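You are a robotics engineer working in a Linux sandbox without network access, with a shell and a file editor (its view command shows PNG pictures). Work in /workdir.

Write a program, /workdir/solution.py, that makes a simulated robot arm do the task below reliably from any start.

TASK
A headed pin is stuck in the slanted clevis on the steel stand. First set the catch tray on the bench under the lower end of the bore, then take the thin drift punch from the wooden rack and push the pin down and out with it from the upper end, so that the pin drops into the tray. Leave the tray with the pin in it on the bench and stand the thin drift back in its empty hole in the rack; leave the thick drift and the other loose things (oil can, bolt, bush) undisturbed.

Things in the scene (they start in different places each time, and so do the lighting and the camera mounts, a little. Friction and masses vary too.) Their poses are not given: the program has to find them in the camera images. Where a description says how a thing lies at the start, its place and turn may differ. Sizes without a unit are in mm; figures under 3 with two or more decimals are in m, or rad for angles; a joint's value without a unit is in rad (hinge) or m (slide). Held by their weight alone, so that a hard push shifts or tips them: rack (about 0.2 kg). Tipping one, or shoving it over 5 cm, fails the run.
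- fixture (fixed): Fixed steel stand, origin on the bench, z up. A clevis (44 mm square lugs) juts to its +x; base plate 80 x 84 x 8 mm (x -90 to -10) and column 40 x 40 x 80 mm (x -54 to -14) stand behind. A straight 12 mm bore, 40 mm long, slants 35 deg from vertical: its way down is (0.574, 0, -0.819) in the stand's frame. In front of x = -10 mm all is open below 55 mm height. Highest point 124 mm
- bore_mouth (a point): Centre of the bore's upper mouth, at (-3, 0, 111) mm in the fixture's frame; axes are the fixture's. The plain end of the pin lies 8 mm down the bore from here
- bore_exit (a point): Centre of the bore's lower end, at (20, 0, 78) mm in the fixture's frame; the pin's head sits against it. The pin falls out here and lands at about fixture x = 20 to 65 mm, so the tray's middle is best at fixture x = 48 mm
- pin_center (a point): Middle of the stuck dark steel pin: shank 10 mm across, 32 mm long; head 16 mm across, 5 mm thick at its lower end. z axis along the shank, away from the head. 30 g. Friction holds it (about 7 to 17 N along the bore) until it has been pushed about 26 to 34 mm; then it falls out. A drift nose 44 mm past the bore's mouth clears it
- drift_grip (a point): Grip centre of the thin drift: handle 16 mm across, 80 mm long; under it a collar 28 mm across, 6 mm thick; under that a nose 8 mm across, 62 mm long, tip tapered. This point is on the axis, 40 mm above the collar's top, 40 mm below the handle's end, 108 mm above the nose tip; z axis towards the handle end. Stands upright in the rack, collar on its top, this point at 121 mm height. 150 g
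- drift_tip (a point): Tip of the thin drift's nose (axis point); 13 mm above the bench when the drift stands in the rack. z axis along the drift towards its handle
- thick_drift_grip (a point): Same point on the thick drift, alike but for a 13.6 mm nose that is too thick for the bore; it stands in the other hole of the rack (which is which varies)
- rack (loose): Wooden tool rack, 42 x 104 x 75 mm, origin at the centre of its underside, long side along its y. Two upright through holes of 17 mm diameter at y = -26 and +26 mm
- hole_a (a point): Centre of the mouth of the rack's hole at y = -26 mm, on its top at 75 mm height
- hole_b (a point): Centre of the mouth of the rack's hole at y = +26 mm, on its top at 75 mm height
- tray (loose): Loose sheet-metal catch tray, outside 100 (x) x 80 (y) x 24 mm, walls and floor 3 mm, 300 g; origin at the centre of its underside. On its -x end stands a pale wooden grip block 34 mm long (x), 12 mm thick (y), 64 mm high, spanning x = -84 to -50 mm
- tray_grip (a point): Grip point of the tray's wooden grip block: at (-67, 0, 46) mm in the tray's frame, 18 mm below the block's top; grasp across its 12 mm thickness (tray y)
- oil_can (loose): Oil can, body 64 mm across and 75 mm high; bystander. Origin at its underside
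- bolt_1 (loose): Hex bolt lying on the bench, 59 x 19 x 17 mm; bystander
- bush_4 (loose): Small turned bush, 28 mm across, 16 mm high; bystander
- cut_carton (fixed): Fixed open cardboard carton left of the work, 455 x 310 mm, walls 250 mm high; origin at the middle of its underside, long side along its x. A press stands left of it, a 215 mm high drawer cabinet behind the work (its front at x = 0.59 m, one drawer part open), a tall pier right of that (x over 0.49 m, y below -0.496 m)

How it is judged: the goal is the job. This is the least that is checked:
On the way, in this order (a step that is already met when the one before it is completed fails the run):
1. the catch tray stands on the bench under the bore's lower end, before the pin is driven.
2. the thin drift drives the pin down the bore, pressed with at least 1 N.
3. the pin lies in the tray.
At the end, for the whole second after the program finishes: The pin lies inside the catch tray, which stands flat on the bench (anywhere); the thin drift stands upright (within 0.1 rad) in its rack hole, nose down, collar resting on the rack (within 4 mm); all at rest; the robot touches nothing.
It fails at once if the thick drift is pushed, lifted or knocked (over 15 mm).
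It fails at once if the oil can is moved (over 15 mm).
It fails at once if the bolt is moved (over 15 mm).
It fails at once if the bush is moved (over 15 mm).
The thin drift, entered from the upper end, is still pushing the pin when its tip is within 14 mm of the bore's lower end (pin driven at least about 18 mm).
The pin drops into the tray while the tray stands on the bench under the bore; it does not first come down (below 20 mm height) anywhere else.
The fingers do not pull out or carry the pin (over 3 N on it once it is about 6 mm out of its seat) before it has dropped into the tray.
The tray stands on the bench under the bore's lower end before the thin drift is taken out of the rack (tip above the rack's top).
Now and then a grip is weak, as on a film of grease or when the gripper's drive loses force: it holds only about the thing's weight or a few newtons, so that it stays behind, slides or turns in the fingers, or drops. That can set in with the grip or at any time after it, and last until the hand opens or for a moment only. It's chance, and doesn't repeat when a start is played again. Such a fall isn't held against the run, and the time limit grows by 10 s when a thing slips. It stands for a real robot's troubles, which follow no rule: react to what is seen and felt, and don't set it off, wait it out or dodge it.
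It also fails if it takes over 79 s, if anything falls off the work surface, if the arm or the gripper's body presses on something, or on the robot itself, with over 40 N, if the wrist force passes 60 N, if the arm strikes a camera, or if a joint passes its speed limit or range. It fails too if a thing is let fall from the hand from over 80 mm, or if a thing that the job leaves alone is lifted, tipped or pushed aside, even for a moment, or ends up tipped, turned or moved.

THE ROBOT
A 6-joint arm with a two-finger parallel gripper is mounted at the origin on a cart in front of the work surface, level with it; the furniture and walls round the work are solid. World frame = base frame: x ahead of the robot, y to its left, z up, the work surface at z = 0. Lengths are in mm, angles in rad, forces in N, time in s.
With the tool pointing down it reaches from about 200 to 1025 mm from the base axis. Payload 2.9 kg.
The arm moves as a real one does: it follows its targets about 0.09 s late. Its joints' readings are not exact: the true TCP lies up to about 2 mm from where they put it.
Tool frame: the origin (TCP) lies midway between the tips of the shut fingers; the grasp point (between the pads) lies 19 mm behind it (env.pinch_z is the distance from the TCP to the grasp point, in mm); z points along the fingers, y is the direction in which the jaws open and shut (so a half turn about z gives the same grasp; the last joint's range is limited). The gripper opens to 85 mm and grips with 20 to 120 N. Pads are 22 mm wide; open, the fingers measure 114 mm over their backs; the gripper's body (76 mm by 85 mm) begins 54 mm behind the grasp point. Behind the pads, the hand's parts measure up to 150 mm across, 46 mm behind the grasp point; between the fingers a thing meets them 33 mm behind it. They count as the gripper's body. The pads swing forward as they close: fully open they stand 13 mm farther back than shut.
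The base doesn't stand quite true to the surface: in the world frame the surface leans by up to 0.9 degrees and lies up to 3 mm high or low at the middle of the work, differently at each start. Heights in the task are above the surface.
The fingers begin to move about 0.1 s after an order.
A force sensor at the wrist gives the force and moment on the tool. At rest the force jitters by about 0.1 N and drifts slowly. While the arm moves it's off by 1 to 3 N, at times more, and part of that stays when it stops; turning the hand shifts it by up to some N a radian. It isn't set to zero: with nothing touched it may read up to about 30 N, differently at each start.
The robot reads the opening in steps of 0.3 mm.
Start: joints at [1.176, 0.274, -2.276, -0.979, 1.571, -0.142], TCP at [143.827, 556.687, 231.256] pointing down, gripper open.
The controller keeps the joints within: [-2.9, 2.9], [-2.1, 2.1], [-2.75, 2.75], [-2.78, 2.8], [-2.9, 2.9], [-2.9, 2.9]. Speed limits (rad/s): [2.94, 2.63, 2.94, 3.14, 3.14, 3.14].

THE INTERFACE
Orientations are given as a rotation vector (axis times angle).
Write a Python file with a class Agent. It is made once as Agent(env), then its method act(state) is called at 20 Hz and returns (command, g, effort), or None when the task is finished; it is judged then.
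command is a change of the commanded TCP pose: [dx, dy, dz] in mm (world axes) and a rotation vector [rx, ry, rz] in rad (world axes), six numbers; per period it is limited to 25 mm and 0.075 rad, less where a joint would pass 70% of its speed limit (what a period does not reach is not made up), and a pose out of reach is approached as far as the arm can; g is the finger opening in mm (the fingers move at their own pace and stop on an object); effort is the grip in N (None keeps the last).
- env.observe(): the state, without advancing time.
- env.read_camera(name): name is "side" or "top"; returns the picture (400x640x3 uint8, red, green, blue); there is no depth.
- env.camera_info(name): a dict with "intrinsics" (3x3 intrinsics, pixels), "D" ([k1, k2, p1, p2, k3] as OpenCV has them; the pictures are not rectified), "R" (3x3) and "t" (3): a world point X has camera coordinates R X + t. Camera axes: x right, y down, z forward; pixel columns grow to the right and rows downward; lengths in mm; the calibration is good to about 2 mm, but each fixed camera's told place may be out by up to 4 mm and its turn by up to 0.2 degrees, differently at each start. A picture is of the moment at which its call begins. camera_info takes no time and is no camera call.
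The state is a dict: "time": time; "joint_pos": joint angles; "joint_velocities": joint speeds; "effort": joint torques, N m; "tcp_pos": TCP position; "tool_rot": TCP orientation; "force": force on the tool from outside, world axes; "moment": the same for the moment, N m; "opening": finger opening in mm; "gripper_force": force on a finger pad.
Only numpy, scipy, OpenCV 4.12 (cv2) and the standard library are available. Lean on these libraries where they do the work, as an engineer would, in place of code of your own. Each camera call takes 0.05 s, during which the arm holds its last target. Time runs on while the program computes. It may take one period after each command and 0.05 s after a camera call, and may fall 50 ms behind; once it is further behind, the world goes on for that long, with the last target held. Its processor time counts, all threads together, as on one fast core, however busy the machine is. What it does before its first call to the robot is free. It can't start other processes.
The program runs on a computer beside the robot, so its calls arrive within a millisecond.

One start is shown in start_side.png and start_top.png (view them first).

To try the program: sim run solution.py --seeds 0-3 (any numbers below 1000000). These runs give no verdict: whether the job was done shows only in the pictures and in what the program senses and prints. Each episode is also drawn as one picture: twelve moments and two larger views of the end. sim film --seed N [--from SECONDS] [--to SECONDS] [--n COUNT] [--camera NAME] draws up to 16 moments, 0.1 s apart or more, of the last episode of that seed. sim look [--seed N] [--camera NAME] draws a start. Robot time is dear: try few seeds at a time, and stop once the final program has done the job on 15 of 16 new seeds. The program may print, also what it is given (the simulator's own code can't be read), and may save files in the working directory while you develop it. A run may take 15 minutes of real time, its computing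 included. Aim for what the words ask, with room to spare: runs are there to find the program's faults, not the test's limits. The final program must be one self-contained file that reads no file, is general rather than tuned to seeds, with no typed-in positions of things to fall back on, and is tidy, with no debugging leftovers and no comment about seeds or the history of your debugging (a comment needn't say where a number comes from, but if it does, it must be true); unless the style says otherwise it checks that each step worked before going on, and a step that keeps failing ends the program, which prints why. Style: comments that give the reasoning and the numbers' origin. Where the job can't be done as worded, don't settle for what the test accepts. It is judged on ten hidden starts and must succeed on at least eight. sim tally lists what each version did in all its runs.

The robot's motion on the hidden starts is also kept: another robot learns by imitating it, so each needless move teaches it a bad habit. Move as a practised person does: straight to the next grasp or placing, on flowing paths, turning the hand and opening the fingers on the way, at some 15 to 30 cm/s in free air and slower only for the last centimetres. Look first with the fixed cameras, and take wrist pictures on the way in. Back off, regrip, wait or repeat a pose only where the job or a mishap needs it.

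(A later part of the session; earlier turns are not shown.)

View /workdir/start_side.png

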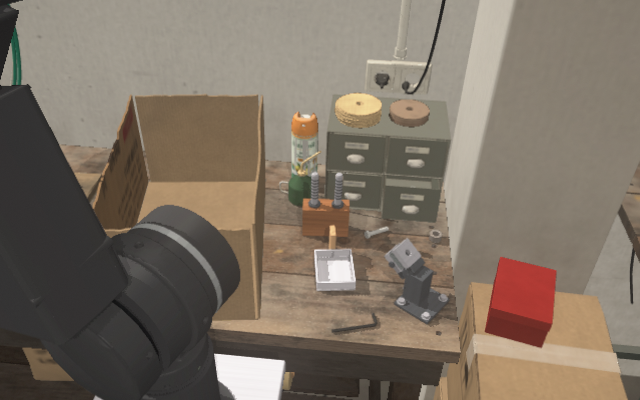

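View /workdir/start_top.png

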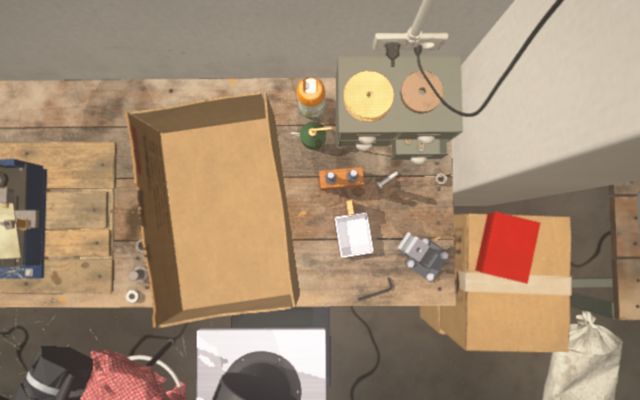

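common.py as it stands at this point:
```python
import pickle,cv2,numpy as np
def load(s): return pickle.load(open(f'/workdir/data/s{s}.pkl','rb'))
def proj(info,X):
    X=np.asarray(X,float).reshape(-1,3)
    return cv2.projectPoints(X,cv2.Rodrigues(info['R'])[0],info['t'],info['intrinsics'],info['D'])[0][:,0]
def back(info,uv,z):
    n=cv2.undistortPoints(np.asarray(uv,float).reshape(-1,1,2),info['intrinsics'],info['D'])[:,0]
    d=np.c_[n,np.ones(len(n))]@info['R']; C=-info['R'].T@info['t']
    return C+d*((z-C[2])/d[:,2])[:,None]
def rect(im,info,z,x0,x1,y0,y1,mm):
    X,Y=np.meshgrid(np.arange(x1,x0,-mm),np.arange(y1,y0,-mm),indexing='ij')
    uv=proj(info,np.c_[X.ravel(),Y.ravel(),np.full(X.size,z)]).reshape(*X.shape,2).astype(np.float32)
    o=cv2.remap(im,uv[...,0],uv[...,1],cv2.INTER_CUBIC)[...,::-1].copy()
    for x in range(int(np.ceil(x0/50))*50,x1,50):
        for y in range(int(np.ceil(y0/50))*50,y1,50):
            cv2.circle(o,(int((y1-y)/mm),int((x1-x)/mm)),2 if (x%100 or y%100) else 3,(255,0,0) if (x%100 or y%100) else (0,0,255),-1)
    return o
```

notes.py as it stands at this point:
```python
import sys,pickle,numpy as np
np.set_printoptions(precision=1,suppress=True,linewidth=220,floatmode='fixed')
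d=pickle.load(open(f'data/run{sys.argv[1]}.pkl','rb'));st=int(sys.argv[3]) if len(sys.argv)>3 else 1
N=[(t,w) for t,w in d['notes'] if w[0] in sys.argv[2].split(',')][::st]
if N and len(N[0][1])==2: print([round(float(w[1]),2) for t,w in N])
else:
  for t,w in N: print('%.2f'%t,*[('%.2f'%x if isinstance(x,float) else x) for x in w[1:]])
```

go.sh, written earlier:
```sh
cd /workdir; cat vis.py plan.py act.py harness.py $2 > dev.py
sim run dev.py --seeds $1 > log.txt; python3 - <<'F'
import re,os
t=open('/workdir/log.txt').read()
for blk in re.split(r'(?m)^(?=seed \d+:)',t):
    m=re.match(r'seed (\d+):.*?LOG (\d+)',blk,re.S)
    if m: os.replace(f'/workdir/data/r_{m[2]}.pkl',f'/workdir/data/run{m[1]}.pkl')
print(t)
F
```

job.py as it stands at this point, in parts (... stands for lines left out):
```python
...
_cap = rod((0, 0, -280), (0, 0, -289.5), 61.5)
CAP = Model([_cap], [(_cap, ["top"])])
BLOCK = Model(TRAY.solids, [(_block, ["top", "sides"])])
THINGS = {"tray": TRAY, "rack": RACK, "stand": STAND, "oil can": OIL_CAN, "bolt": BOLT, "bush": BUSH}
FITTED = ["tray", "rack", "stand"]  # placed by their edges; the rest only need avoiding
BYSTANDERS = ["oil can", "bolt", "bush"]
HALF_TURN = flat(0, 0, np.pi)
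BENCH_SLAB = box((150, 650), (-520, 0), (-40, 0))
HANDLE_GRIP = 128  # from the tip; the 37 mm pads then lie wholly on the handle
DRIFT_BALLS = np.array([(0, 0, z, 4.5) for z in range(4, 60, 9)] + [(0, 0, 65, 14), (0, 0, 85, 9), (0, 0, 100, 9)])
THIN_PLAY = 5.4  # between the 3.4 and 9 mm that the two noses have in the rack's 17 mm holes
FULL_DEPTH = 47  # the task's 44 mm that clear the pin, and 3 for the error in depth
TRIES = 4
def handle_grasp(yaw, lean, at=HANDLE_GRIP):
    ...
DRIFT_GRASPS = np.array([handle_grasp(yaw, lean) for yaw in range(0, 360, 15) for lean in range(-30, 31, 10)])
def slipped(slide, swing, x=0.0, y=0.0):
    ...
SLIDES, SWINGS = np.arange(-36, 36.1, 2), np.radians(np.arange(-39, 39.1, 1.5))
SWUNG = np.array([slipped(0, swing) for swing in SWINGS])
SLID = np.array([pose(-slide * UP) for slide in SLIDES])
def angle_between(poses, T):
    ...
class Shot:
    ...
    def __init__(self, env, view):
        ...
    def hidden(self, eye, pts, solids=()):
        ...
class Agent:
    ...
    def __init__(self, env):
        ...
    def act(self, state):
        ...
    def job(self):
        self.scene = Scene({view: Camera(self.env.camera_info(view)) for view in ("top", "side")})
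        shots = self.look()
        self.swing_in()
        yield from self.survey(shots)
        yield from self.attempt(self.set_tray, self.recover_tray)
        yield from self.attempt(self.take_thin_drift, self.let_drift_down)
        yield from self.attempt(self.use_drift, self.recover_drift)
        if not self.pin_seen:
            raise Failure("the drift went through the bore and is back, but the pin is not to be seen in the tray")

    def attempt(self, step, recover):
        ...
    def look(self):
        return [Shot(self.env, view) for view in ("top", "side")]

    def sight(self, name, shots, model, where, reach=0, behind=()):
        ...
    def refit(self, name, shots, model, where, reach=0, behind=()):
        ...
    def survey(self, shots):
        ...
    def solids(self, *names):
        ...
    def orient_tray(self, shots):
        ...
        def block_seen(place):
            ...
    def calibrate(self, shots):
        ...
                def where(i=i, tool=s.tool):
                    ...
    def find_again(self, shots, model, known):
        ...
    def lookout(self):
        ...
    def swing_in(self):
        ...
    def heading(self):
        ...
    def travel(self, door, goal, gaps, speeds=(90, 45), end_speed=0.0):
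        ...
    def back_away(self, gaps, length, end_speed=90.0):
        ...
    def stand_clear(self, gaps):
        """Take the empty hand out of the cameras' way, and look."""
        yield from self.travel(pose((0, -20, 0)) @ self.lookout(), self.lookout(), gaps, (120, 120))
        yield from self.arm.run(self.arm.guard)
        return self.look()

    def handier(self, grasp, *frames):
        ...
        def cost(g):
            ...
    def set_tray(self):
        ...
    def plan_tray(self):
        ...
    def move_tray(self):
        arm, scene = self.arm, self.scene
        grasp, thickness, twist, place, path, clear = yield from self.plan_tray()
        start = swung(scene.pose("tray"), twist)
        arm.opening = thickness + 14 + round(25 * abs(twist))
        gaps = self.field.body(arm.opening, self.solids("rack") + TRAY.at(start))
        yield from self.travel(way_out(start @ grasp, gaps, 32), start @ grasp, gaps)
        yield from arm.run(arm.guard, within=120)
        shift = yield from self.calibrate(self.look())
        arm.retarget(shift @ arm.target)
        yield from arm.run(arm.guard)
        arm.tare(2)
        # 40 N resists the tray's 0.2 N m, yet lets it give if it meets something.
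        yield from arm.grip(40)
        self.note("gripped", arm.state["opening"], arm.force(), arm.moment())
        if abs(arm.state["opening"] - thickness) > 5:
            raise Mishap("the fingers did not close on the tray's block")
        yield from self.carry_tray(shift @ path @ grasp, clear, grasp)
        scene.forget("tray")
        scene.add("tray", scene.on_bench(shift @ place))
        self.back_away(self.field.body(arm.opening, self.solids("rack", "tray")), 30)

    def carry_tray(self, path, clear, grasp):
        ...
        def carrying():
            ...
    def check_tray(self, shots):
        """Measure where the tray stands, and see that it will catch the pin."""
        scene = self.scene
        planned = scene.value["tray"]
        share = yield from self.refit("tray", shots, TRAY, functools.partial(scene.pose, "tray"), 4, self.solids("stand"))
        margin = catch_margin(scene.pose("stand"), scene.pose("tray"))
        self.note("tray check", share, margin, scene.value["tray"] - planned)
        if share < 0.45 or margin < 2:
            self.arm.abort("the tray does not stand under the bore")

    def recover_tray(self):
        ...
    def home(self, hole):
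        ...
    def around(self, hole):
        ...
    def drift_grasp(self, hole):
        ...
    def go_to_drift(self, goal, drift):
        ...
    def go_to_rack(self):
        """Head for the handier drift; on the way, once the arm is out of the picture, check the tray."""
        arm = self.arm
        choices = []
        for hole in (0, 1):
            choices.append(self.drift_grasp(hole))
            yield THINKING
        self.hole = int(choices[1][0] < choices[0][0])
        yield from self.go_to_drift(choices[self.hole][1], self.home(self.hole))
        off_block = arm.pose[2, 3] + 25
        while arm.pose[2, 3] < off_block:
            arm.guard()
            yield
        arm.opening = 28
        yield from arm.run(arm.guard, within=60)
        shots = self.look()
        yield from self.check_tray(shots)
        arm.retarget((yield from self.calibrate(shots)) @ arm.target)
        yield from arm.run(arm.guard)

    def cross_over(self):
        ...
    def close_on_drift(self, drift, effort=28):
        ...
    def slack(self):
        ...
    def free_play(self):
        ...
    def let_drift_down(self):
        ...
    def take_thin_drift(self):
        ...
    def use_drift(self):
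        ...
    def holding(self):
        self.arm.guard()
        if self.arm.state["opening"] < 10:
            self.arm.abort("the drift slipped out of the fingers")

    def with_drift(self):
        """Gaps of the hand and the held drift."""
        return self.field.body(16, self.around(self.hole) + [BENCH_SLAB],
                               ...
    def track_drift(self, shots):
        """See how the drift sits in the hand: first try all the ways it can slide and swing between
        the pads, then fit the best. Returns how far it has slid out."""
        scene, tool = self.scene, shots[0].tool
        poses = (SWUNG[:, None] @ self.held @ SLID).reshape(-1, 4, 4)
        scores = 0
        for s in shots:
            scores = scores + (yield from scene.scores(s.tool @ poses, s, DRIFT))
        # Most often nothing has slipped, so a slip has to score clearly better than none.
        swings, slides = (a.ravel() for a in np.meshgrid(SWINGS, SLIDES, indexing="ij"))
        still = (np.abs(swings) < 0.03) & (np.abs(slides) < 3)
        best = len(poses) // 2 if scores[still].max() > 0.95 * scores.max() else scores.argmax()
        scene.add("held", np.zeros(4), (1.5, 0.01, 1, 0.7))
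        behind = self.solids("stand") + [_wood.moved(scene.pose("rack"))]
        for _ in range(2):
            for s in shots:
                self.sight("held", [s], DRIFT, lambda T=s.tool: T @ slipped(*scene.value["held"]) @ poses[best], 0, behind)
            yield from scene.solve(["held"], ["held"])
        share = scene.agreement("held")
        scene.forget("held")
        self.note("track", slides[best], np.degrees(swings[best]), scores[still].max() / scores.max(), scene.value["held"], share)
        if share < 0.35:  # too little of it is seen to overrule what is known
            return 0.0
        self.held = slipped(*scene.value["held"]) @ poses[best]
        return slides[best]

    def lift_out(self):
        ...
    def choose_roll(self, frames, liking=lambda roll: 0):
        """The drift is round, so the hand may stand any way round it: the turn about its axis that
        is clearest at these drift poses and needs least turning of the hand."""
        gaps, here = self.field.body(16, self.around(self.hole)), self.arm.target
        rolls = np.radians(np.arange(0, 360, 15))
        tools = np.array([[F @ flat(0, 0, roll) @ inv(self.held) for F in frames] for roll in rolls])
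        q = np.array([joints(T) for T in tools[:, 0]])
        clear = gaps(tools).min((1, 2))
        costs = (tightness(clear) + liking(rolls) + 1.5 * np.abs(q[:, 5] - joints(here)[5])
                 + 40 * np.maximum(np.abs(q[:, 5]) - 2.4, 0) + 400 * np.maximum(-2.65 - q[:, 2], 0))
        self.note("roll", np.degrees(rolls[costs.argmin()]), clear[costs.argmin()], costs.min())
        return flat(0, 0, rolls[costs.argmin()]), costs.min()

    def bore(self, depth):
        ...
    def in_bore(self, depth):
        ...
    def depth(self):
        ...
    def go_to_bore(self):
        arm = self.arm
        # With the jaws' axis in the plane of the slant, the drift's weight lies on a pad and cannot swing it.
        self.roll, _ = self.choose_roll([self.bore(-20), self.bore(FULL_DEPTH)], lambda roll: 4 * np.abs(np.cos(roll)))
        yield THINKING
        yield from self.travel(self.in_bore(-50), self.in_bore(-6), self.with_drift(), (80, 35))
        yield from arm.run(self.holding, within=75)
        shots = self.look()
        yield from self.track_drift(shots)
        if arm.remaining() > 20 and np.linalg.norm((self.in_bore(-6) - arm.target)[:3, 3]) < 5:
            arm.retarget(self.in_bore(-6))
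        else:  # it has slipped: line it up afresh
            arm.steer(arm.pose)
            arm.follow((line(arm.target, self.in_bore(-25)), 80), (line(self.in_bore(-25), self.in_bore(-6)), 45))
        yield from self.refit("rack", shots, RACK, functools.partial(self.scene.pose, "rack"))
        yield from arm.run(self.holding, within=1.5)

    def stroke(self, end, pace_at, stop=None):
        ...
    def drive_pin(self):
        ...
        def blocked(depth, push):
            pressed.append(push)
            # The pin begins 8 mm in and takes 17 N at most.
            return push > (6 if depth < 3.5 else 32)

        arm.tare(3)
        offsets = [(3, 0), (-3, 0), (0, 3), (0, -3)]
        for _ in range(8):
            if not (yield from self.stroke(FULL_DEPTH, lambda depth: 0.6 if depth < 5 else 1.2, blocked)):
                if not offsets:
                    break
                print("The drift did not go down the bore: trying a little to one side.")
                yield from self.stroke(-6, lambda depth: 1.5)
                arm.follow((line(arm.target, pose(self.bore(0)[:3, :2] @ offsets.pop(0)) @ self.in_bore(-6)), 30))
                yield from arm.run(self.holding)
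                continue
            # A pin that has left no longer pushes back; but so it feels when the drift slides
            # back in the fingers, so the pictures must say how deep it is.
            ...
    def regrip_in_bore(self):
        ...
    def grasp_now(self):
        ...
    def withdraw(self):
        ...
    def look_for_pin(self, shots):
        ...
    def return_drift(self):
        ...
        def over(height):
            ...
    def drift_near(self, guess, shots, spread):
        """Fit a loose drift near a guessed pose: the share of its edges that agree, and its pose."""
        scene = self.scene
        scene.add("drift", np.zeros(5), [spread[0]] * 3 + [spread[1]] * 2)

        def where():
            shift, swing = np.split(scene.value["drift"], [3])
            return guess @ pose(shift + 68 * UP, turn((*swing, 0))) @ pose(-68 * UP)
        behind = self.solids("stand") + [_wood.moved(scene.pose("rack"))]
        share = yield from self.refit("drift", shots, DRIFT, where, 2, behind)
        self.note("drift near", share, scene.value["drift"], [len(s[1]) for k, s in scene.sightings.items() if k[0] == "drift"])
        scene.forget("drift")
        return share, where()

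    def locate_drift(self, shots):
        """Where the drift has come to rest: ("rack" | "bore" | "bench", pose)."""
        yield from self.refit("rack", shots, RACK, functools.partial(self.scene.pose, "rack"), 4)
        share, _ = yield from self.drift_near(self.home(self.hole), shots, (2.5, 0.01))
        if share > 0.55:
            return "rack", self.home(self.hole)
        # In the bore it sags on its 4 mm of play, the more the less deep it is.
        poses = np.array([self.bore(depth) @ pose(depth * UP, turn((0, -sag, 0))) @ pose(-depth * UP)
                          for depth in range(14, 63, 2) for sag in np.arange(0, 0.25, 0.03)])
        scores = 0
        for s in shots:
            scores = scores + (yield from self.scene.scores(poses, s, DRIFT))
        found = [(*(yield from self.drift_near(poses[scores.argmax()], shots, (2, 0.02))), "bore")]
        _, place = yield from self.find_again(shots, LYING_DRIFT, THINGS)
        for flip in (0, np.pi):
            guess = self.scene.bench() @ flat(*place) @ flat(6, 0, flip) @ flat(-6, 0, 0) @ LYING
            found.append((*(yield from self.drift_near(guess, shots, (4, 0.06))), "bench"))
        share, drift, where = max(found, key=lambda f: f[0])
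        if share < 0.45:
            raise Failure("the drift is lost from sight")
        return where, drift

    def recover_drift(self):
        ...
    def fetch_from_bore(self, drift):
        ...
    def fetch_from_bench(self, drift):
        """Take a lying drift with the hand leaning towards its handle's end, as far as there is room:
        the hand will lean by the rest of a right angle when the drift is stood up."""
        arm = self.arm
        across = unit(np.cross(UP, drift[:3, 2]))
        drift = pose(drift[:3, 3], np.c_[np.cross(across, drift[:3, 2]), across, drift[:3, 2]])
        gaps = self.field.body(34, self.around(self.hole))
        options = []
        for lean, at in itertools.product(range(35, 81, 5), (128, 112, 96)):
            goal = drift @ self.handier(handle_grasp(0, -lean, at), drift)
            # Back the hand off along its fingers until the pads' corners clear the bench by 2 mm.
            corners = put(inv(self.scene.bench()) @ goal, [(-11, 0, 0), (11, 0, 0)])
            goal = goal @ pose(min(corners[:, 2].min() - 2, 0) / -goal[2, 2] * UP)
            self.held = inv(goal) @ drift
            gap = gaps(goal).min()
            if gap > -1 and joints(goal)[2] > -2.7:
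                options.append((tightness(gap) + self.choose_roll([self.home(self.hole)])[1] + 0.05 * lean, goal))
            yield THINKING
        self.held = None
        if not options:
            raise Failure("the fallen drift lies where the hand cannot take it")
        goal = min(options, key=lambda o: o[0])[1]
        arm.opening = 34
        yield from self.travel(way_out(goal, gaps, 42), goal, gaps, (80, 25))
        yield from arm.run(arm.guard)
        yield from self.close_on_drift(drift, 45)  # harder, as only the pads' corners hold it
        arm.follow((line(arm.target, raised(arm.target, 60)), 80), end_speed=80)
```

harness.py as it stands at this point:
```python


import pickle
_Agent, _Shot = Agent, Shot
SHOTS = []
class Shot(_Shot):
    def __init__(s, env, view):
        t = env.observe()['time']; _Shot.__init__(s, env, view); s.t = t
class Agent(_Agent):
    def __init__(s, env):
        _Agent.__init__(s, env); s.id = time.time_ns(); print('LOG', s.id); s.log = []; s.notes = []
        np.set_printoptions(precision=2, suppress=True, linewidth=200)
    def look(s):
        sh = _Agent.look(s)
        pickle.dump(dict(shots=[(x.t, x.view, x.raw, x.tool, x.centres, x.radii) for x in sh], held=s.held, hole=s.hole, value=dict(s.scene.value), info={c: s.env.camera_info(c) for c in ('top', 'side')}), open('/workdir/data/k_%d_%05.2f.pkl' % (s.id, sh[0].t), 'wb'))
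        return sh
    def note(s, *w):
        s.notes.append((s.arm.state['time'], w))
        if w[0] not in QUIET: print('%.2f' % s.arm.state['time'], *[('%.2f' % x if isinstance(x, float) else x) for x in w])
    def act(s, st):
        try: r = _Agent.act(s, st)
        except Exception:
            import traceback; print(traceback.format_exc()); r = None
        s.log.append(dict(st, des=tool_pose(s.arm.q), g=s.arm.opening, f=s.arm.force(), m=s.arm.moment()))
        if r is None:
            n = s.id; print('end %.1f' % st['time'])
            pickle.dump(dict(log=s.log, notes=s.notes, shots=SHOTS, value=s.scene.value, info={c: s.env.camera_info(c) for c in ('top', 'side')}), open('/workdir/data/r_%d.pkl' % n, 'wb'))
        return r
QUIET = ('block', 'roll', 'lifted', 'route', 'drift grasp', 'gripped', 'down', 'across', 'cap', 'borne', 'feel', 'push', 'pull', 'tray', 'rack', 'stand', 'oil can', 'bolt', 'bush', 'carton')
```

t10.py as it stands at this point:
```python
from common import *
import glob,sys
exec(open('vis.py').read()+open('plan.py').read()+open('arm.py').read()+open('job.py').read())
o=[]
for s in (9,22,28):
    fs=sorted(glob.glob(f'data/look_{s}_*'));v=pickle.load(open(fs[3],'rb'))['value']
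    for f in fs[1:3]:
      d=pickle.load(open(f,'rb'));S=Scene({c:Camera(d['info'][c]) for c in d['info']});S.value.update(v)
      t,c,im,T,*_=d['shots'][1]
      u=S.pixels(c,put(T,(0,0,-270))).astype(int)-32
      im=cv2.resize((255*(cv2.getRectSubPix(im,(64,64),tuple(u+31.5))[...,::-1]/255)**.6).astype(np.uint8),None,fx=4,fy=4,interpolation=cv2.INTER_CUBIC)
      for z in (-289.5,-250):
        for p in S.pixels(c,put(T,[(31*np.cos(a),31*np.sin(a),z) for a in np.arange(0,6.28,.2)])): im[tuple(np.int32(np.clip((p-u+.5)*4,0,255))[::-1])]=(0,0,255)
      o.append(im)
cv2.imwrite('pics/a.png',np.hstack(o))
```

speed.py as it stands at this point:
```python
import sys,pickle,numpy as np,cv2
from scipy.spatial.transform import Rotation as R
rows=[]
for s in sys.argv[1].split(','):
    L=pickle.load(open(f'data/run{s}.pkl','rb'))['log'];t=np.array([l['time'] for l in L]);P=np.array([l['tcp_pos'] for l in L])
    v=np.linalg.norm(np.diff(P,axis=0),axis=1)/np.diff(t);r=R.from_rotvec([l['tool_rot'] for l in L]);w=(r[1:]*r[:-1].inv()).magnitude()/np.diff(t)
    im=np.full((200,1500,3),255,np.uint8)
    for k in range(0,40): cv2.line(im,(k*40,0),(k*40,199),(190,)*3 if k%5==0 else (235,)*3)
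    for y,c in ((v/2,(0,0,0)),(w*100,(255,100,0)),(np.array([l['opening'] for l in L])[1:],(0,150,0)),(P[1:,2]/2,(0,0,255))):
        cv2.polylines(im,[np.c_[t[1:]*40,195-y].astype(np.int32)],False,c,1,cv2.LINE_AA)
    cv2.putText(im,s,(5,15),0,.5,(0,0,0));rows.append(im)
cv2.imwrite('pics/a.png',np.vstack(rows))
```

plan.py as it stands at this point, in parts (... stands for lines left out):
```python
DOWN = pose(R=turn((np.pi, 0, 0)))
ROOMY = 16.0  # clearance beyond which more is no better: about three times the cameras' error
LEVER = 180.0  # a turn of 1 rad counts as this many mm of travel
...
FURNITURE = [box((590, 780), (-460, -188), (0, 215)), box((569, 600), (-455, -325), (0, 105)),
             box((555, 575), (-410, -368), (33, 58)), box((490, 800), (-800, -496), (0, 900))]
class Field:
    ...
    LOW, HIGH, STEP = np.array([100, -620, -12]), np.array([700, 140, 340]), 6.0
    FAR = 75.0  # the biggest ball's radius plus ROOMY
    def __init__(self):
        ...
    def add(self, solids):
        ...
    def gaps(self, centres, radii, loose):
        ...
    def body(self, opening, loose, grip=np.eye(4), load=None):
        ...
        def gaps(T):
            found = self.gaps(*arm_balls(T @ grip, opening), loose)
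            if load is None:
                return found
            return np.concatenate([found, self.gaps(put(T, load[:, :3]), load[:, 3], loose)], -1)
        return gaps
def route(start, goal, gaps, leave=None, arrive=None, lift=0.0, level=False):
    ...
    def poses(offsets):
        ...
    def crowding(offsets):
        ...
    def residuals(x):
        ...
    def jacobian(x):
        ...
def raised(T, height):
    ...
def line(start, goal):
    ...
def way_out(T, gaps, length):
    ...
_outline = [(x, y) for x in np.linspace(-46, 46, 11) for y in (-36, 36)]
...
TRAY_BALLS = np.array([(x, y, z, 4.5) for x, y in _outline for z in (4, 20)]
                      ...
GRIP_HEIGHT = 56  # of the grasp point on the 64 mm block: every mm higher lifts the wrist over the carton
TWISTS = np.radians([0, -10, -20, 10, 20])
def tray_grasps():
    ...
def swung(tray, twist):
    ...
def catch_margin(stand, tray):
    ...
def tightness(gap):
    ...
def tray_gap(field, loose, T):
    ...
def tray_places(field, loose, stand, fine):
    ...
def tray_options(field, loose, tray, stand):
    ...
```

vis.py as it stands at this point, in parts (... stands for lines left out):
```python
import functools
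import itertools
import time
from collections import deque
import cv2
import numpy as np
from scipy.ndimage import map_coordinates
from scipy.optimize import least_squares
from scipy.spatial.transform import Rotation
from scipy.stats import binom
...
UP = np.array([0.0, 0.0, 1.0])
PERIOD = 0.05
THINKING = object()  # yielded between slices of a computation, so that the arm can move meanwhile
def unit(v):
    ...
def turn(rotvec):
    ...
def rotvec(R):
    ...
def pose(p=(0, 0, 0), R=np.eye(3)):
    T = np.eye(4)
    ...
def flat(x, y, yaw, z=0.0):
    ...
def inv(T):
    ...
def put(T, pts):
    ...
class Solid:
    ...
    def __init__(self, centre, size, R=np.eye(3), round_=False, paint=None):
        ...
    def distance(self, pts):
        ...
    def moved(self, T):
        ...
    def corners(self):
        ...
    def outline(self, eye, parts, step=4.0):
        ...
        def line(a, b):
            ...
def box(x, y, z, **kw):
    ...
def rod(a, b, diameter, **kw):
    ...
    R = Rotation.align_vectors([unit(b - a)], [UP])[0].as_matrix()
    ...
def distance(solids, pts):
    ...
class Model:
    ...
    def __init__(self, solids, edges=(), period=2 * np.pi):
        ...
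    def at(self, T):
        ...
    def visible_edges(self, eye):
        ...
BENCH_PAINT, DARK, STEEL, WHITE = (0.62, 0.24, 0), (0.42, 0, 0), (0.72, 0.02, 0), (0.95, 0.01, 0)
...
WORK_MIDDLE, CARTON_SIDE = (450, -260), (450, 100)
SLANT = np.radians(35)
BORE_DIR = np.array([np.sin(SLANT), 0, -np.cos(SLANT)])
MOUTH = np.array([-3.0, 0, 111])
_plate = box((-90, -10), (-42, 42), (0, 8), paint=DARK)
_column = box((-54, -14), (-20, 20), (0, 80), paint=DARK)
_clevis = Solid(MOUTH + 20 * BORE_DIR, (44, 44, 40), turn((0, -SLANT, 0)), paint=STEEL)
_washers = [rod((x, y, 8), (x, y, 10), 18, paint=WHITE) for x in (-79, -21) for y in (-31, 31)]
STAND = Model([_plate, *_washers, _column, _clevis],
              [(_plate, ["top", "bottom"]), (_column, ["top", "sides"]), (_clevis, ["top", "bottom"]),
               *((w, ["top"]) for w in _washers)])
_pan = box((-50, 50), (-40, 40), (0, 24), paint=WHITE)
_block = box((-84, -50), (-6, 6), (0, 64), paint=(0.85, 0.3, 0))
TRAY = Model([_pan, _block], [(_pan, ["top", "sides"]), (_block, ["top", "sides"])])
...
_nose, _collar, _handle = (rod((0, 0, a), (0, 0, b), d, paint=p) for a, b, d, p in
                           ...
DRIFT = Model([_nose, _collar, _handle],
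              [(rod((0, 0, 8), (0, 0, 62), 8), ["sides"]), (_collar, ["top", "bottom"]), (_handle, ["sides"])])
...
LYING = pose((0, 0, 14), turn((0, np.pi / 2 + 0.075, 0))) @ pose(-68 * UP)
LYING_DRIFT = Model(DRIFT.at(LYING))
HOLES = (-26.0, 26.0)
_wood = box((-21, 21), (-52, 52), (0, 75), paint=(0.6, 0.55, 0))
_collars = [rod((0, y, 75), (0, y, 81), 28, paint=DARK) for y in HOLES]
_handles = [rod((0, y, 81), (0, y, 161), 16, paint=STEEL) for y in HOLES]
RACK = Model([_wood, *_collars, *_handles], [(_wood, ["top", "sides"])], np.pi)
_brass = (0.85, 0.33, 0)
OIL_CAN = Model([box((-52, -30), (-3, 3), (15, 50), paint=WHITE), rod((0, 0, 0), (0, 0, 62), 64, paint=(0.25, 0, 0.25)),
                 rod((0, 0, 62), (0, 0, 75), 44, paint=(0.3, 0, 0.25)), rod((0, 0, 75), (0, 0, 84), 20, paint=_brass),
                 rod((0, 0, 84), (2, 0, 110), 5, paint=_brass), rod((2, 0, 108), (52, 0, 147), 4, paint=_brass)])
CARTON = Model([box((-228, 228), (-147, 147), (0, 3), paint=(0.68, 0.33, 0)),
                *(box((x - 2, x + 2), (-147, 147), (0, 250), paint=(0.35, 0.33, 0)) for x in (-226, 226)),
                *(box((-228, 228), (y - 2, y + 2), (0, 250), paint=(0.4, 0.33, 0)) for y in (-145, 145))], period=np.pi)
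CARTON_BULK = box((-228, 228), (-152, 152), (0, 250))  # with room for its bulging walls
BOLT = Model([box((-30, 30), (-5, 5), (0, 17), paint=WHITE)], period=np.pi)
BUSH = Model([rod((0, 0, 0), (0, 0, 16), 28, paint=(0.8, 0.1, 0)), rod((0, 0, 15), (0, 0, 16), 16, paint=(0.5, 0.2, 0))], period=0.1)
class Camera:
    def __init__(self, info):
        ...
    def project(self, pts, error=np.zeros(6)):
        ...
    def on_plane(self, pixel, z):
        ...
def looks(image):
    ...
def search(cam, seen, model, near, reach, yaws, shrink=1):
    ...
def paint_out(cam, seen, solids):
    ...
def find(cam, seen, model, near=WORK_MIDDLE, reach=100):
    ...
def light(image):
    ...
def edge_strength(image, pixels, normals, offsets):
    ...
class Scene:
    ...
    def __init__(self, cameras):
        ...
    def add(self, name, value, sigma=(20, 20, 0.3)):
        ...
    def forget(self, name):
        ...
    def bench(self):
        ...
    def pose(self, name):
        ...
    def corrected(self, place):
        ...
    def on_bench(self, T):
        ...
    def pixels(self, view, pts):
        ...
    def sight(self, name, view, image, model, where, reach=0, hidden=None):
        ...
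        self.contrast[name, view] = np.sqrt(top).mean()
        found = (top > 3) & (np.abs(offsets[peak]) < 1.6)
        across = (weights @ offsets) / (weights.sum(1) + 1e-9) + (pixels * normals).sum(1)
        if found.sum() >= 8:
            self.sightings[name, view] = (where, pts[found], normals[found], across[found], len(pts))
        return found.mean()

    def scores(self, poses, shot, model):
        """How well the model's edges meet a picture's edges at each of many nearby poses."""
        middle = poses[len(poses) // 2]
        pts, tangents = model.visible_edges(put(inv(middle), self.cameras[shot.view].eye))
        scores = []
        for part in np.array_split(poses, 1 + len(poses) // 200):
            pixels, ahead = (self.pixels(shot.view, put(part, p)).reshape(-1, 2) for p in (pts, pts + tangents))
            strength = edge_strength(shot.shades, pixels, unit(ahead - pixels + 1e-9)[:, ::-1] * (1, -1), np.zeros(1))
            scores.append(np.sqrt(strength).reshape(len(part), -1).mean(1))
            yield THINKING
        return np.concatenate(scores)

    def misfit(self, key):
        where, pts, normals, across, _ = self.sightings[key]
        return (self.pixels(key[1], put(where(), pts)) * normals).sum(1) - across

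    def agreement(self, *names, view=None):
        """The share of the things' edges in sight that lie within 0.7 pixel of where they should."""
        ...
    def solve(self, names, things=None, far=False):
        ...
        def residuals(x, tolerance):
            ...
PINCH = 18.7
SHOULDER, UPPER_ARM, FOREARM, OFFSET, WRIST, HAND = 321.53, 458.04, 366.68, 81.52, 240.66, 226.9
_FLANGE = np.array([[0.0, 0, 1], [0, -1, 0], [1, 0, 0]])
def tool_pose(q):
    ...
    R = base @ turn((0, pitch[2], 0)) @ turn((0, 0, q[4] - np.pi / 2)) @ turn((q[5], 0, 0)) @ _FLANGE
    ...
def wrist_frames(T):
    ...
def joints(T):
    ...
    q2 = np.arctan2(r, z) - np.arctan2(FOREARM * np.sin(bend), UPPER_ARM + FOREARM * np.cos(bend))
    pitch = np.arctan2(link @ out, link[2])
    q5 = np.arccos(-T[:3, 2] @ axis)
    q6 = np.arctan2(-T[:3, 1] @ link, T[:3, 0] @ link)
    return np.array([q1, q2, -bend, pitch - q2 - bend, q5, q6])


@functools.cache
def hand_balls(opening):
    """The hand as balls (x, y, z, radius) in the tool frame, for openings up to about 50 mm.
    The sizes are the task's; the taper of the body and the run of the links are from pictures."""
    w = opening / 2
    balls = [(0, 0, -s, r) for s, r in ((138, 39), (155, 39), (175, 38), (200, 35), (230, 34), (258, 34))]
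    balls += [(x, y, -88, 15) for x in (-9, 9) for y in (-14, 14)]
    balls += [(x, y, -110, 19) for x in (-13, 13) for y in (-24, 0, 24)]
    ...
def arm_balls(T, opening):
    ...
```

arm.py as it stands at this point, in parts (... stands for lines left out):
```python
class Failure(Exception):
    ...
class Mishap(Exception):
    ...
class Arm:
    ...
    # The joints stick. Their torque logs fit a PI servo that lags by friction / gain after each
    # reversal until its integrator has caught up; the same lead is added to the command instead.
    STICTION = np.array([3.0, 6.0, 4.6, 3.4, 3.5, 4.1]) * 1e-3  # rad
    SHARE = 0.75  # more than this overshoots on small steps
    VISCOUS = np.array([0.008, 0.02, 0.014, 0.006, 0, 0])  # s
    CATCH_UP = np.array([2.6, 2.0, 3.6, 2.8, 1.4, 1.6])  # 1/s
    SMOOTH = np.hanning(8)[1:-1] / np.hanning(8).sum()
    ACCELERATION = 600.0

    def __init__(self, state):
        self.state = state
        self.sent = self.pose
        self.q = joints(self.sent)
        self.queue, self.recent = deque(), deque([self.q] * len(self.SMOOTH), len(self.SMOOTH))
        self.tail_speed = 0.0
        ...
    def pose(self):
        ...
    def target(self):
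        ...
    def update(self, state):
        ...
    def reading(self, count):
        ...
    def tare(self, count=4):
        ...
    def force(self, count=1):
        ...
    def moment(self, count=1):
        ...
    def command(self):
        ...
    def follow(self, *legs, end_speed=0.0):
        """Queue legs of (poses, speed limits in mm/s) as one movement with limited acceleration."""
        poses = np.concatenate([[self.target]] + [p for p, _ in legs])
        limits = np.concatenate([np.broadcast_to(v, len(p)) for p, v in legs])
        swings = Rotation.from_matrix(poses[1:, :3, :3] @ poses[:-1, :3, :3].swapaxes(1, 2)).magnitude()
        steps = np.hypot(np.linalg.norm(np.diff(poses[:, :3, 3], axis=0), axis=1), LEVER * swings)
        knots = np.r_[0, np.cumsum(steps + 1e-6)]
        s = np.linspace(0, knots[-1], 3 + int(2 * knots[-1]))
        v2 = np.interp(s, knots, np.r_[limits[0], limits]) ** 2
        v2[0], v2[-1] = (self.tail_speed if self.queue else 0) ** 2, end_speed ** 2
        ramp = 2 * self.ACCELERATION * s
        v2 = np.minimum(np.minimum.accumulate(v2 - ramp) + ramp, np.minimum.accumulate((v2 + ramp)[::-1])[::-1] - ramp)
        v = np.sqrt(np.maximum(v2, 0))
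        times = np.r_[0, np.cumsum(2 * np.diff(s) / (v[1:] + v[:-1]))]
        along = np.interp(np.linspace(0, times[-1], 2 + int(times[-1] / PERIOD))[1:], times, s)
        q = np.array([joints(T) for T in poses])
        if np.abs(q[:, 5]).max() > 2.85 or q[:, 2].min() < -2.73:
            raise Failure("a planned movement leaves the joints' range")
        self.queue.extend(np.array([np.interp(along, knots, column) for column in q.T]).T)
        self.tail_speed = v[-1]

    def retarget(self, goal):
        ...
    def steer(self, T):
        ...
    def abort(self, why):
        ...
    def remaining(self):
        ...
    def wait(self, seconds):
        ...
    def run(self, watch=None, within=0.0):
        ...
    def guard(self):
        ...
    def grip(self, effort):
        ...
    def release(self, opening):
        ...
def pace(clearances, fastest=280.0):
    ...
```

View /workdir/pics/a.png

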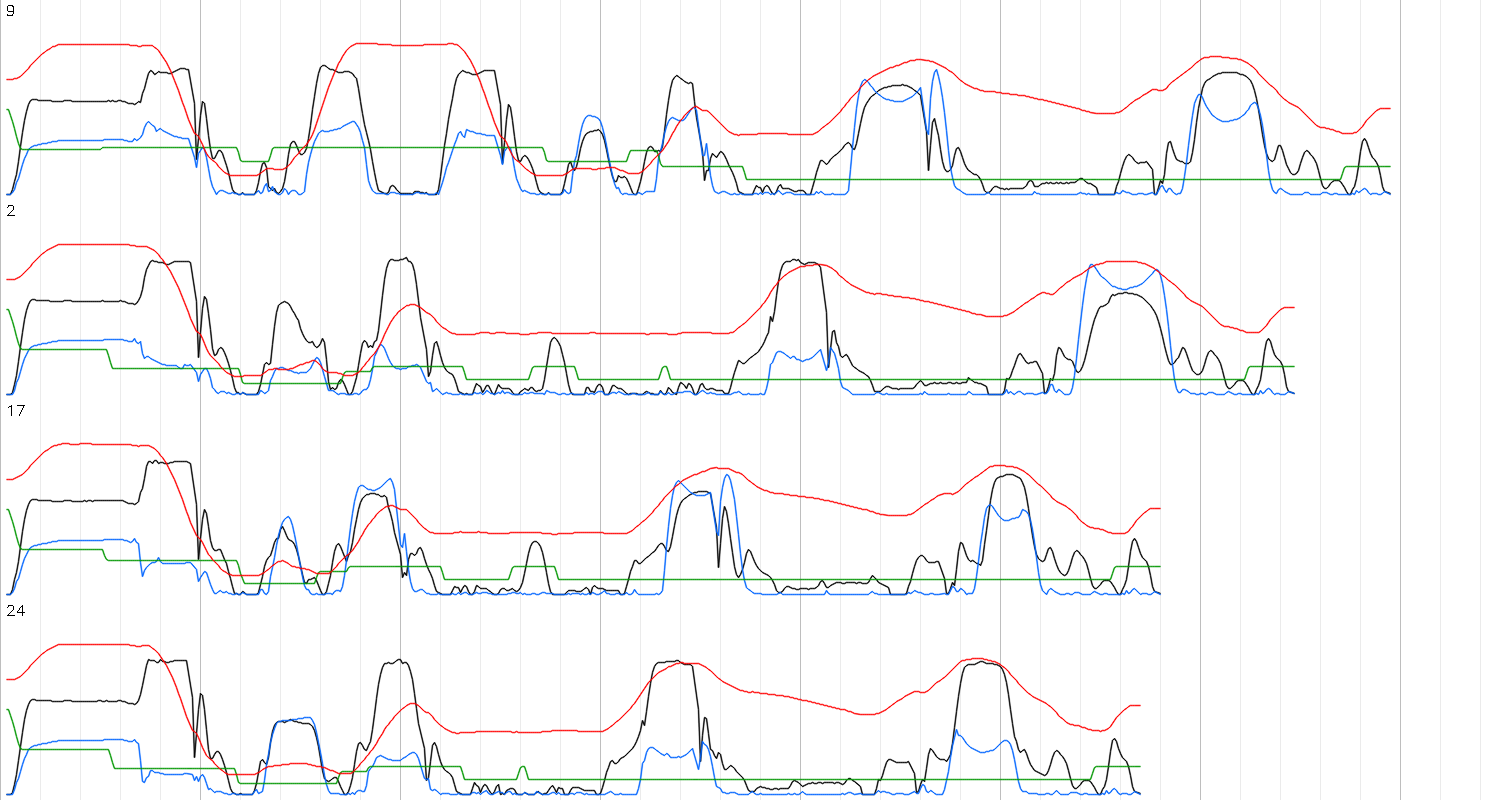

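```bash
cd /workdir; python3 - <<'E'
s=open('job.py').read()
s=s.replace('''        return [Shot(self.env, view) for view in ("top", "side")]
''','''        """A picture from each camera. The arm holds its target during each, so on the move they
        are spaced: two in a row would all but stop it."""
        top = Shot(self.env, "top")
        yield from self.arm.wait(0.15 if self.arm.queue else 0)
        return [top, Shot(self.env, "side")]
''')
s=s.replace("shots = self.look()","shots = yield from self.look()").replace("return self.look()","return (yield from self.look())").replace("(self.look())","((yield from self.look()))")
s=s.replace("return (yield from ((yield from self.look())))","return (yield from self.look())")
s=s.replace("arm.run(arm.guard, within=120)","arm.run(arm.guard, within=145)").replace("arm.run(arm.guard, within=60)","arm.run(arm.guard, within=70)").replace("arm.run(self.holding, within=75)","arm.run(self.holding, within=85)")
open('job.py','w').write(s)
s=open('harness.py').read()
s=s.replace("sh = _Agent.look(s)","sh = yield from _Agent.look(s)")
open('harness.py','w').write(s)
E
grep -n "look()" job.py
cat > drop.py <<'E'


_H = Agent
class Agent(_H):
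    # development only: opens the fingers for a moment to imitate a lost grip
    phase = None; t0 = None; fired = 0
    def go_to_bore(s):
        s.phase = 'go'; return _H.go_to_bore(s)
    def drive_pin(s):
        s.phase = 'drive'; return _H.drive_pin(s)
    def withdraw(s):
        s.phase = 'out'; return _H.withdraw(s)
    def return_drift(s):
        s.phase = 'back'; return _H.return_drift(s)
    def lift_out(s):
        s.phase = 'lift'; return _H.lift_out(s)
    def act(s, st):
        r = _H.act(s, st)
        if r is None: return r
        if s.t0 is None and s.held is not None and TRIG(s, st): s.t0 = st['time']; print('DROP', s.t0, s.phase)
        if s.t0 is not None and st['time'] < s.t0 + LONG: r = (r[0], WIDE, r[2])
        return r
E
(cat drop.py; echo "LONG=.32; WIDE=21; TRIG=lambda s,st: s.phase=='go' and np.linalg.norm((s.arm.pose-s.seat)[:2,3])>70") > x.py; bash go.sh 4,10,11 x.py
```

```text
96:        shots = yield from self.look()
244:        return (yield from self.look())
286:        shift = yield from self.calibrate((yield from self.look()))
400:        shots = yield from self.look()
596:        shots = yield from self.look()
654:            slid = yield from self.track_drift((yield from self.look()))
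674:        yield from self.track_drift((yield from self.look()))
687:        shots = yield from self.look()
732:        shots = yield from self.look()
seed 4: ran (20.4 s)
{'wrist_N': 17.4, 'joint_speed': 0.37}
2.75 option 12 10.00 0.00 7.51 10.04 19.00
5.15 shift [0.78 0.3  0.13] [0.99 1.02] 3.08 0.89
10.35 tray check 0.91 18.60 [-0.44  1.56 -0.  ]
10.60 shift [-0.14 -0.22 -0.02] [0.98 1.02] 3.04 0.65
12.60 play 1 5.72
DROP 14.45 go
Trying again at 15.0 s: the drift slipped out of the fingers
18.20 drift near 0.38 [ 5.56  2.88 -0.65 -0.01 -0.  ] [20, 54]
18.35 drift near 0.35 [ 0.79 -0.55 -0.81 -0.    0.  ] [65, 51]
18.80 drift near 0.64 [ 1.8  -0.75  0.5   0.01 -0.02] [87, 86]
18.90 drift near 0.48 [-2.22  1.08 -2.88 -0.03 -0.05] [74, 88]
The drift is found: bench
Stopped: the fallen drift lies where the hand cannot take it
end 19.1
seed 10: ran (22.5 s)
{'wrist_N': 5.3, 'joint_speed': 0.35}
2.75 option 12 15.00 0.00 9.50 12.41 17.00
5.05 shift [-1.54 -1.55 -0.84] [1.   1.04] 0.18 0.82
10.05 tray check 0.94 15.67 [-1.15  2.85  0.02]
10.30 shift [-0.14 -0.11  0.02] [0.98 1.02] 0.22 0.87
12.05 play 1 2.59
14.75 play 0 5.69
DROP 16.4 go
Trying again at 16.9 s: the drift slipped out of the fingers
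20.35 drift near 0.43 [ 5.42 -2.22  0.08  0.   -0.  ] [23, 55]
20.50 drift near 0.46 [-1.22 -1.9  -1.85  0.01 -0.01] [64, 77]
20.90 drift near 0.51 [-0.05  1.16  0.78 -0.01 -0.01] [80, 32]
21.00 drift near 0.74 [ 8.06 -0.14 -4.02  0.02  0.02] [93, 36]
The drift is found: bench
Stopped: the fallen drift lies where the hand cannot take it
end 21.2
seed 11: ran (24.4 s, 0.05 s of it while the program computed)
{'wrist_N': 27.01, 'joint_speed': 0.31}
2.70 option 12 15.00 0.00 9.50 12.66 17.00
5.15 shift [-0.94 -2.36 -3.34] [1.01 1.  ] -4.60 0.76
10.45 tray check 0.94 18.32 [-1.58 -0.15  0.02]
10.70 shift [ 0.46  0.73 -0.46] [0.98 0.98] -5.06 0.71
12.80 play 1 3.24
16.45 play 0 5.82
DROP 18.0 go
Trying again at 18.6 s: the drift slipped out of the fingers
21.80 drift near 0.47 [ 4.35  3.04 -2.54 -0.   -0.  ] [14, 48]
21.95 drift near 0.35 [-1.66 -0.45  0.44 -0.02  0.01] [57, 61]
22.40 drift near 0.43 [ 1.42 -0.63  0.38 -0.02 -0.  ] [85, 83]
22.50 drift near 0.51 [ 1.83 -1.82 -1.34  0.01 -0.01] [83, 84]
The drift is found: bench
Stopped: a planned movement leaves the joints' range
end 23.1
3 run
```

```bash
cd /workdir; cat > t13.py <<'E'
from common import *
import glob,sys
exec(open('vis.py').read()+open('plan.py').read()+open('arm.py').read()+open('job.py').read())
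rows=[]
for s in sys.argv[1].split(','):
  f=sorted(glob.glob(f'data/look_{s}_*'))[int(sys.argv[2]) if len(sys.argv)>2 else -1]
  d=pickle.load(open(f,'rb'));S=Scene({c:Camera(d['info'][c]) for c in d['info']});o=[]
  for t,c,im,T,*_ in d['shots']:
    u=S.pixels(c,(450,-270,60))
    o.append(cv2.resize(cv2.getRectSubPix(im,(250,250),tuple(u))[...,::-1],None,fx=2,fy=2,interpolation=cv2.INTER_CUBIC))
  rows.append(np.vstack(o))
cv2.imwrite('pics/a.png',np.hstack(rows))
E
python3 t13.py 4,10,11; for s in 4 10 11; do python3 notes.py $s roll,route | tail -12; done
```

View /workdir/pics/a.png

```text
2.90 0 10.67 6
8.60 0 9.38 6
13.15 90.00 16.00 2.42
13.20 0 11.18 6
15.35 0 16.00 6
2.90 0 10.49 6
8.15 0 9.38 6
15.30 90.00 16.00 2.32
15.35 0 11.93 6
17.30 0 16.00 6
22.65 45.00 15.02 1.66
22.65 45.00 16.00 1.47
22.65 45.00 16.00 1.47
22.70 45.00 16.00 1.48
22.70 45.00 16.00 1.37
22.70 45.00 16.00 1.38
22.75 45.00 16.00 1.38
22.75 45.00 16.00 1.26
22.80 45.00 16.00 1.26
22.80 45.00 16.00 1.27
22.85 45.00 16.00 1.14
23.10 0 12.70 6
```

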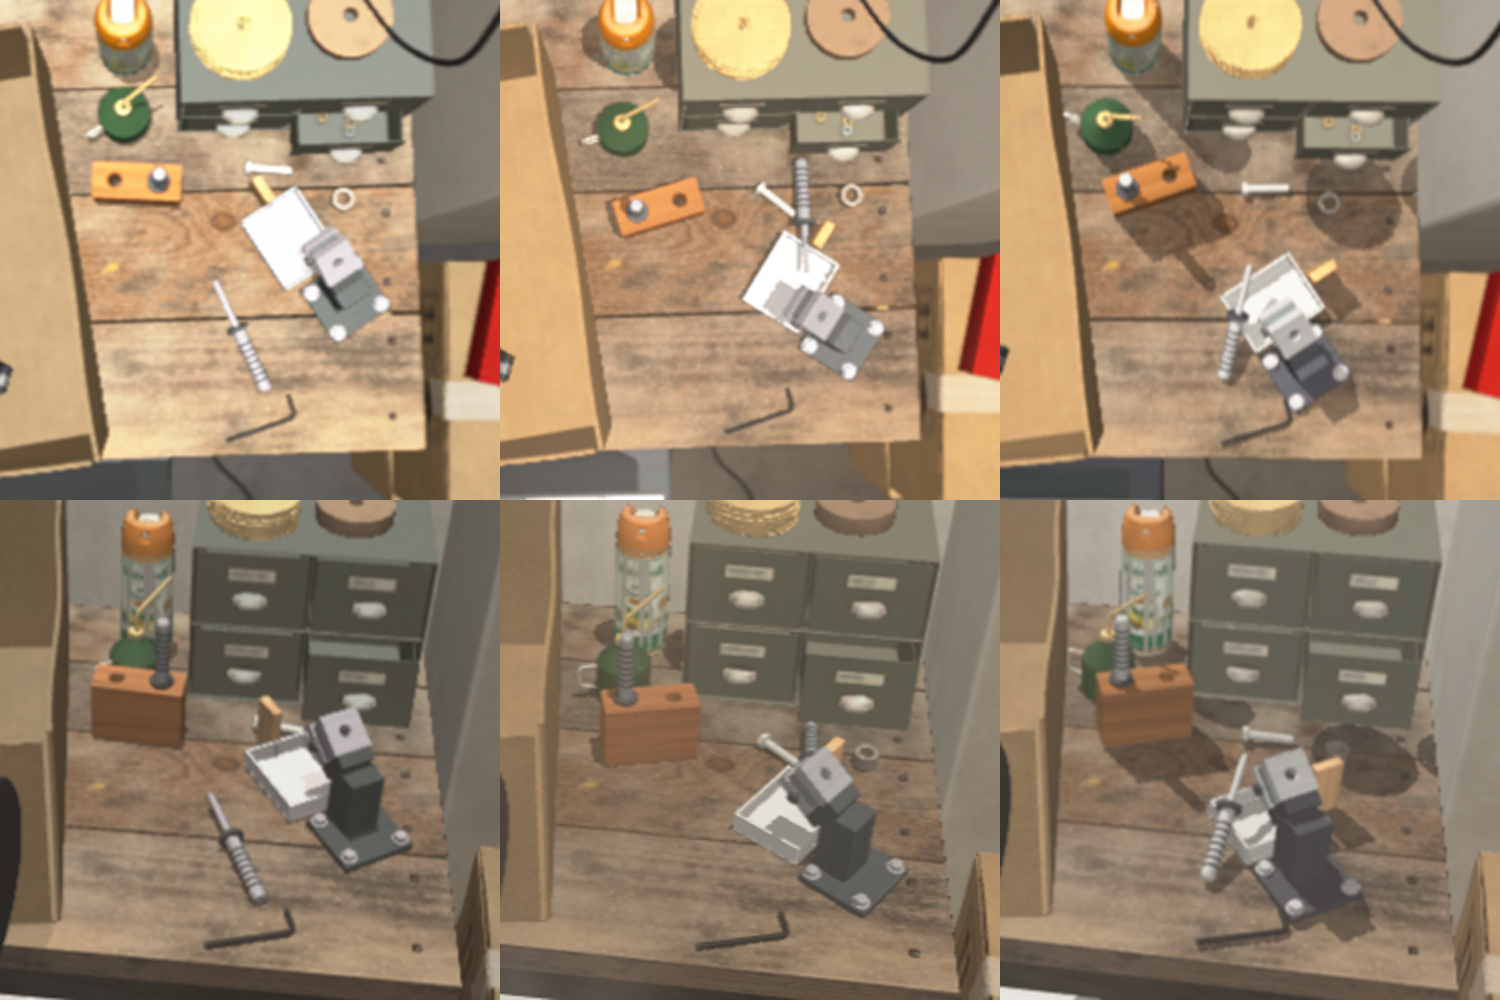

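```bash
cd /workdir; python3 - <<'E'
s=open('plan.py').read()
s=s.replace('''            found = self.gaps(*arm_balls(T @ grip, opening), loose)
            if load is None:
                return found
            return np.concatenate([found, self.gaps(put(T, load[:, :3]), load[:, 3], loose)], -1)
''','''            found = [self.gaps(*arm_balls(T @ grip, opening), loose), np.minimum(joint_room(T @ grip), ROOMY)]
            if load is not None:
                found.append(self.gaps(put(T, load[:, :3]), load[:, 3], loose))
            return np.concatenate(found, -1)
''')
open('plan.py','w').write(s)
s=open('vis.py').read()
s=s.replace('''@functools.cache
def hand_balls''','''def joint_room(T):
    """Room left, as if it were a clearance in mm, before the elbow is folded to its limit (joint 4
    is then 184 mm from the shoulder) and before the hand comes in line with joint 4."""
    centre, _, axis, link = wrist_frames(T)
    span = np.linalg.norm(centre - WRIST * link - OFFSET * axis - SHOULDER * UP, axis=-1)
    return np.stack([span - 192, 100 * (0.92 - np.abs((T[..., :3, 2] * axis).sum(-1)))], -1)


@functools.cache
def hand_balls''')
open('vis.py','w').write(s)
s=open('arm.py').read()
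s=s.replace('''        q = np.array([joints(T) for T in poses])
        if np.abs(q[:, 5]).max() > 2.85 or q[:, 2].min() < -2.73:
            raise Failure("a planned movement leaves the joints' range")
''','')
s=s.replace('''        swings = Rotation.from''','''        q = np.array([joints(T) for T in poses])
        if (np.abs(q) > self.RANGE - 0.015).any():
            raise Failure("a planned movement leaves the joints' range")
        swings = Rotation.from''')
s=s.replace('''        knots = np.r_[0, np.cumsum(steps + 1e-6)]''','''        steps = np.maximum(steps, LEVER * np.abs(np.diff(q, axis=0)).max(1))  # no joint over 1.6 rad/s
        knots = np.r_[0, np.cumsum(steps + 1e-6)]''')
s=s.replace("    ACCELERATION = 600.0\n","    ACCELERATION = 600.0  # mm/s2\n    RANGE = np.array([2.9, 2.1, 2.75, 2.78, 2.9, 2.9])\n")
open('arm.py','w').write(s)
s=open('job.py').read()
s=s.replace('''        costs = (tightness(clear) + liking(rolls) + 1.5 * np.abs(q[:, 5] - joints(here)[5])
                 + 40 * np.maximum(np.abs(q[:, 5]) - 2.4, 0) + 400 * np.maximum(-2.65 - q[:, 2], 0))
''','''        costs = (tightness(clear) + liking(rolls) + 1.5 * np.abs(q[:, 5] - joints(here)[5])
                 + 40 * np.maximum(np.abs(q[:, [3, 5]]) - 2.4, 0).sum(1))
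''')
a=s.index("        scores = 0\n        for s in shots:\n            scores = scores + (yield from self.scene.scores(poses, s, DRIFT))"); b=s.index("        share, drift, where = max(found")
s=s[:a]+'''        found = [(*(yield from self.best_fit(poses, shots)), "bore")]
        # On the bench it may be propped on the tray or the stand's plate. The top picture leaves
        # open how high it lies along the line of sight, how steeply, and which end is which.
        _, place = yield from self.find_again(shots, LYING_DRIFT, THINGS)
        ray = self.scene.cameras["top"].eye - (*place[:2], 0)
        for flip in (0, np.pi):
            middle = self.scene.bench() @ flat(*place) @ flat(6, 0, flip)
            poses = np.array([pose(height * ray / ray[2]) @ middle @ pose((along, 0, 14), turn((0, slope, 0)))
                              for height in range(0, 29, 4) for slope in np.arange(-0.42, 0.43, 0.06)
                              for along in range(-18, 7, 3)]) @ pose(-14 * UP) @ LYING
            found.append((*(yield from self.best_fit(poses, shots)), "bench"))
'''+s[b:]
s=s.replace('''    def locate_drift(self, shots):''','''    def best_fit(self, poses, shots):
        """As drift_near, from the likeliest of many poses."""
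        scores = yield from self.scene.scores(poses, shots, DRIFT)
        return (yield from self.drift_near(poses[scores.argmax()], shots, (3, 0.04)))

    def locate_drift(self, shots):''')
s=s.replace('''        scores = 0
        for s in shots:
            scores = scores + (yield from scene.scores(s.tool @ poses, s, DRIFT))
''','''        scores = yield from scene.scores(poses, shots, DRIFT, in_hand=True)
''').replace("scene, tool = self.scene, shots[0].tool","scene = self.scene")
s=s.replace("range(35, 81, 5), (128, 112, 96)","range(40, 111, 10), (128, 112, 96)")
s=s.replace("if gap > -1 and joints(goal)[2] > -2.7:","if gap > -1:")
s=s.replace('''        if self.arm.state["opening"] < 10:
            self.arm.abort("the drift slipped out of the fingers")

    def with_drift''','''        if self.arm.state["opening"] < 10:
            self.arm.abort("the drift slipped out of the fingers")
        if self.slack():  # squeeze harder, as a person would
            self.arm.effort = 70

    def with_drift''')
open('job.py','w').write(s)
s=open('vis.py').read()
a=s.index("    def scores(self"); b=s.index("    def misfit")
s=s[:a]+'''    def scores(self, poses, shots, model, in_hand=False):
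        """How well the model's edges meet the pictures' edges at each of many nearby poses."""
        scores = np.zeros(len(poses))
        for shot in shots:
            world = shot.tool @ poses if in_hand else poses
            pts, tangents = model.visible_edges(put(inv(world[len(world) // 2]), self.cameras[shot.view].eye))
            for part in np.array_split(np.arange(len(poses)), 1 + len(poses) // 200):
                pixels, ahead = (self.pixels(shot.view, put(world[part], p)).reshape(-1, 2) for p in (pts, pts + tangents))
                normals = unit(ahead - pixels + 1e-9)[:, ::-1] * (1, -1)
                strength = edge_strength(shot.shades, pixels, normals, np.zeros(1))
                scores[part] += np.sqrt(strength).reshape(len(part), -1).mean(1)
                yield THINKING
        return scores

'''+s[b:]
open('vis.py','w').write(s)
E
python3 -c "
import numpy as np;print(np.sqrt(458.04**2+366.68**2+2*458.04*366.68*np.cos(2.75)))"
bash go.sh 4,10,11 x.py | grep -v -E "shift|option|play|tray check"
```

```text
183.7773175010902
seed 4: ran (20.7 s)
{'wrist_N': 11.76, 'joint_speed': 0.37}
DROP 14.45 go
Trying again at 15.0 s: the drift slipped out of the fingers
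18.20 drift near 0.41 [ 4.75  3.82 -0.65 -0.   -0.  ] [19, 54]
18.35 drift near 0.38 [ 0.96 -0.68 -0.79 -0.01  0.01] [65, 52]
18.95 drift near 0.58 [ 0.16 -0.48  1.44  0.   -0.03] [89, 88]
19.25 drift near 0.61 [-0.36  1.2  -0.57 -0.04 -0.01] [86, 72]
The drift is found: bench
Stopped: the fallen drift lies where the hand cannot take it
end 19.4
seed 10: stopped at 25.33 s: the arm or the gripper's body pressed on something with over 40 N (gripper body/arm wrist3 on red_box_c0) (25.33 s, 0.05 s of it while the program computed)
{'wrist_N': 64.16, 'joint_speed': 0.35}
DROP 16.4 go
Trying again at 16.9 s: the drift slipped out of the fingers
20.40 drift near 0.41 [ 5.17 -2.44  0.11  0.   -0.  ] [23, 54]
20.55 drift near 0.44 [ 0.19 -1.18 -2.16  0.02 -0.02] [63, 71]
21.20 drift near 0.46 [-1.89 -2.74 -1.72 -0.02 -0.01] [73, 21]
21.50 drift near 0.45 [-3.65  6.08  1.13 -0.04  0.01] [64, 28]
The drift is found: bench
seed 11: ran (24.1 s)
{'wrist_N': 26.51, 'joint_speed': 0.31}
DROP 17.85 go
Trying again at 18.4 s: the drift slipped out of the fingers
21.65 drift near 0.43 [ 4.29  3.01 -2.53 -0.   -0.  ] [13, 50]
21.80 drift near 0.45 [ 0.3  -0.21 -0.23  0.01 -0.01] [61, 69]
22.40 drift near 0.62 [ 1.1   0.5  -0.37 -0.01 -0.01] [87, 88]
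22.65 drift near 0.54 [ 2.34  2.85 -2.11 -0.03 -0.01] [86, 30]
The drift is found: bench
Stopped: the fallen drift lies where the hand cannot take it
end 22.8
3 run
```

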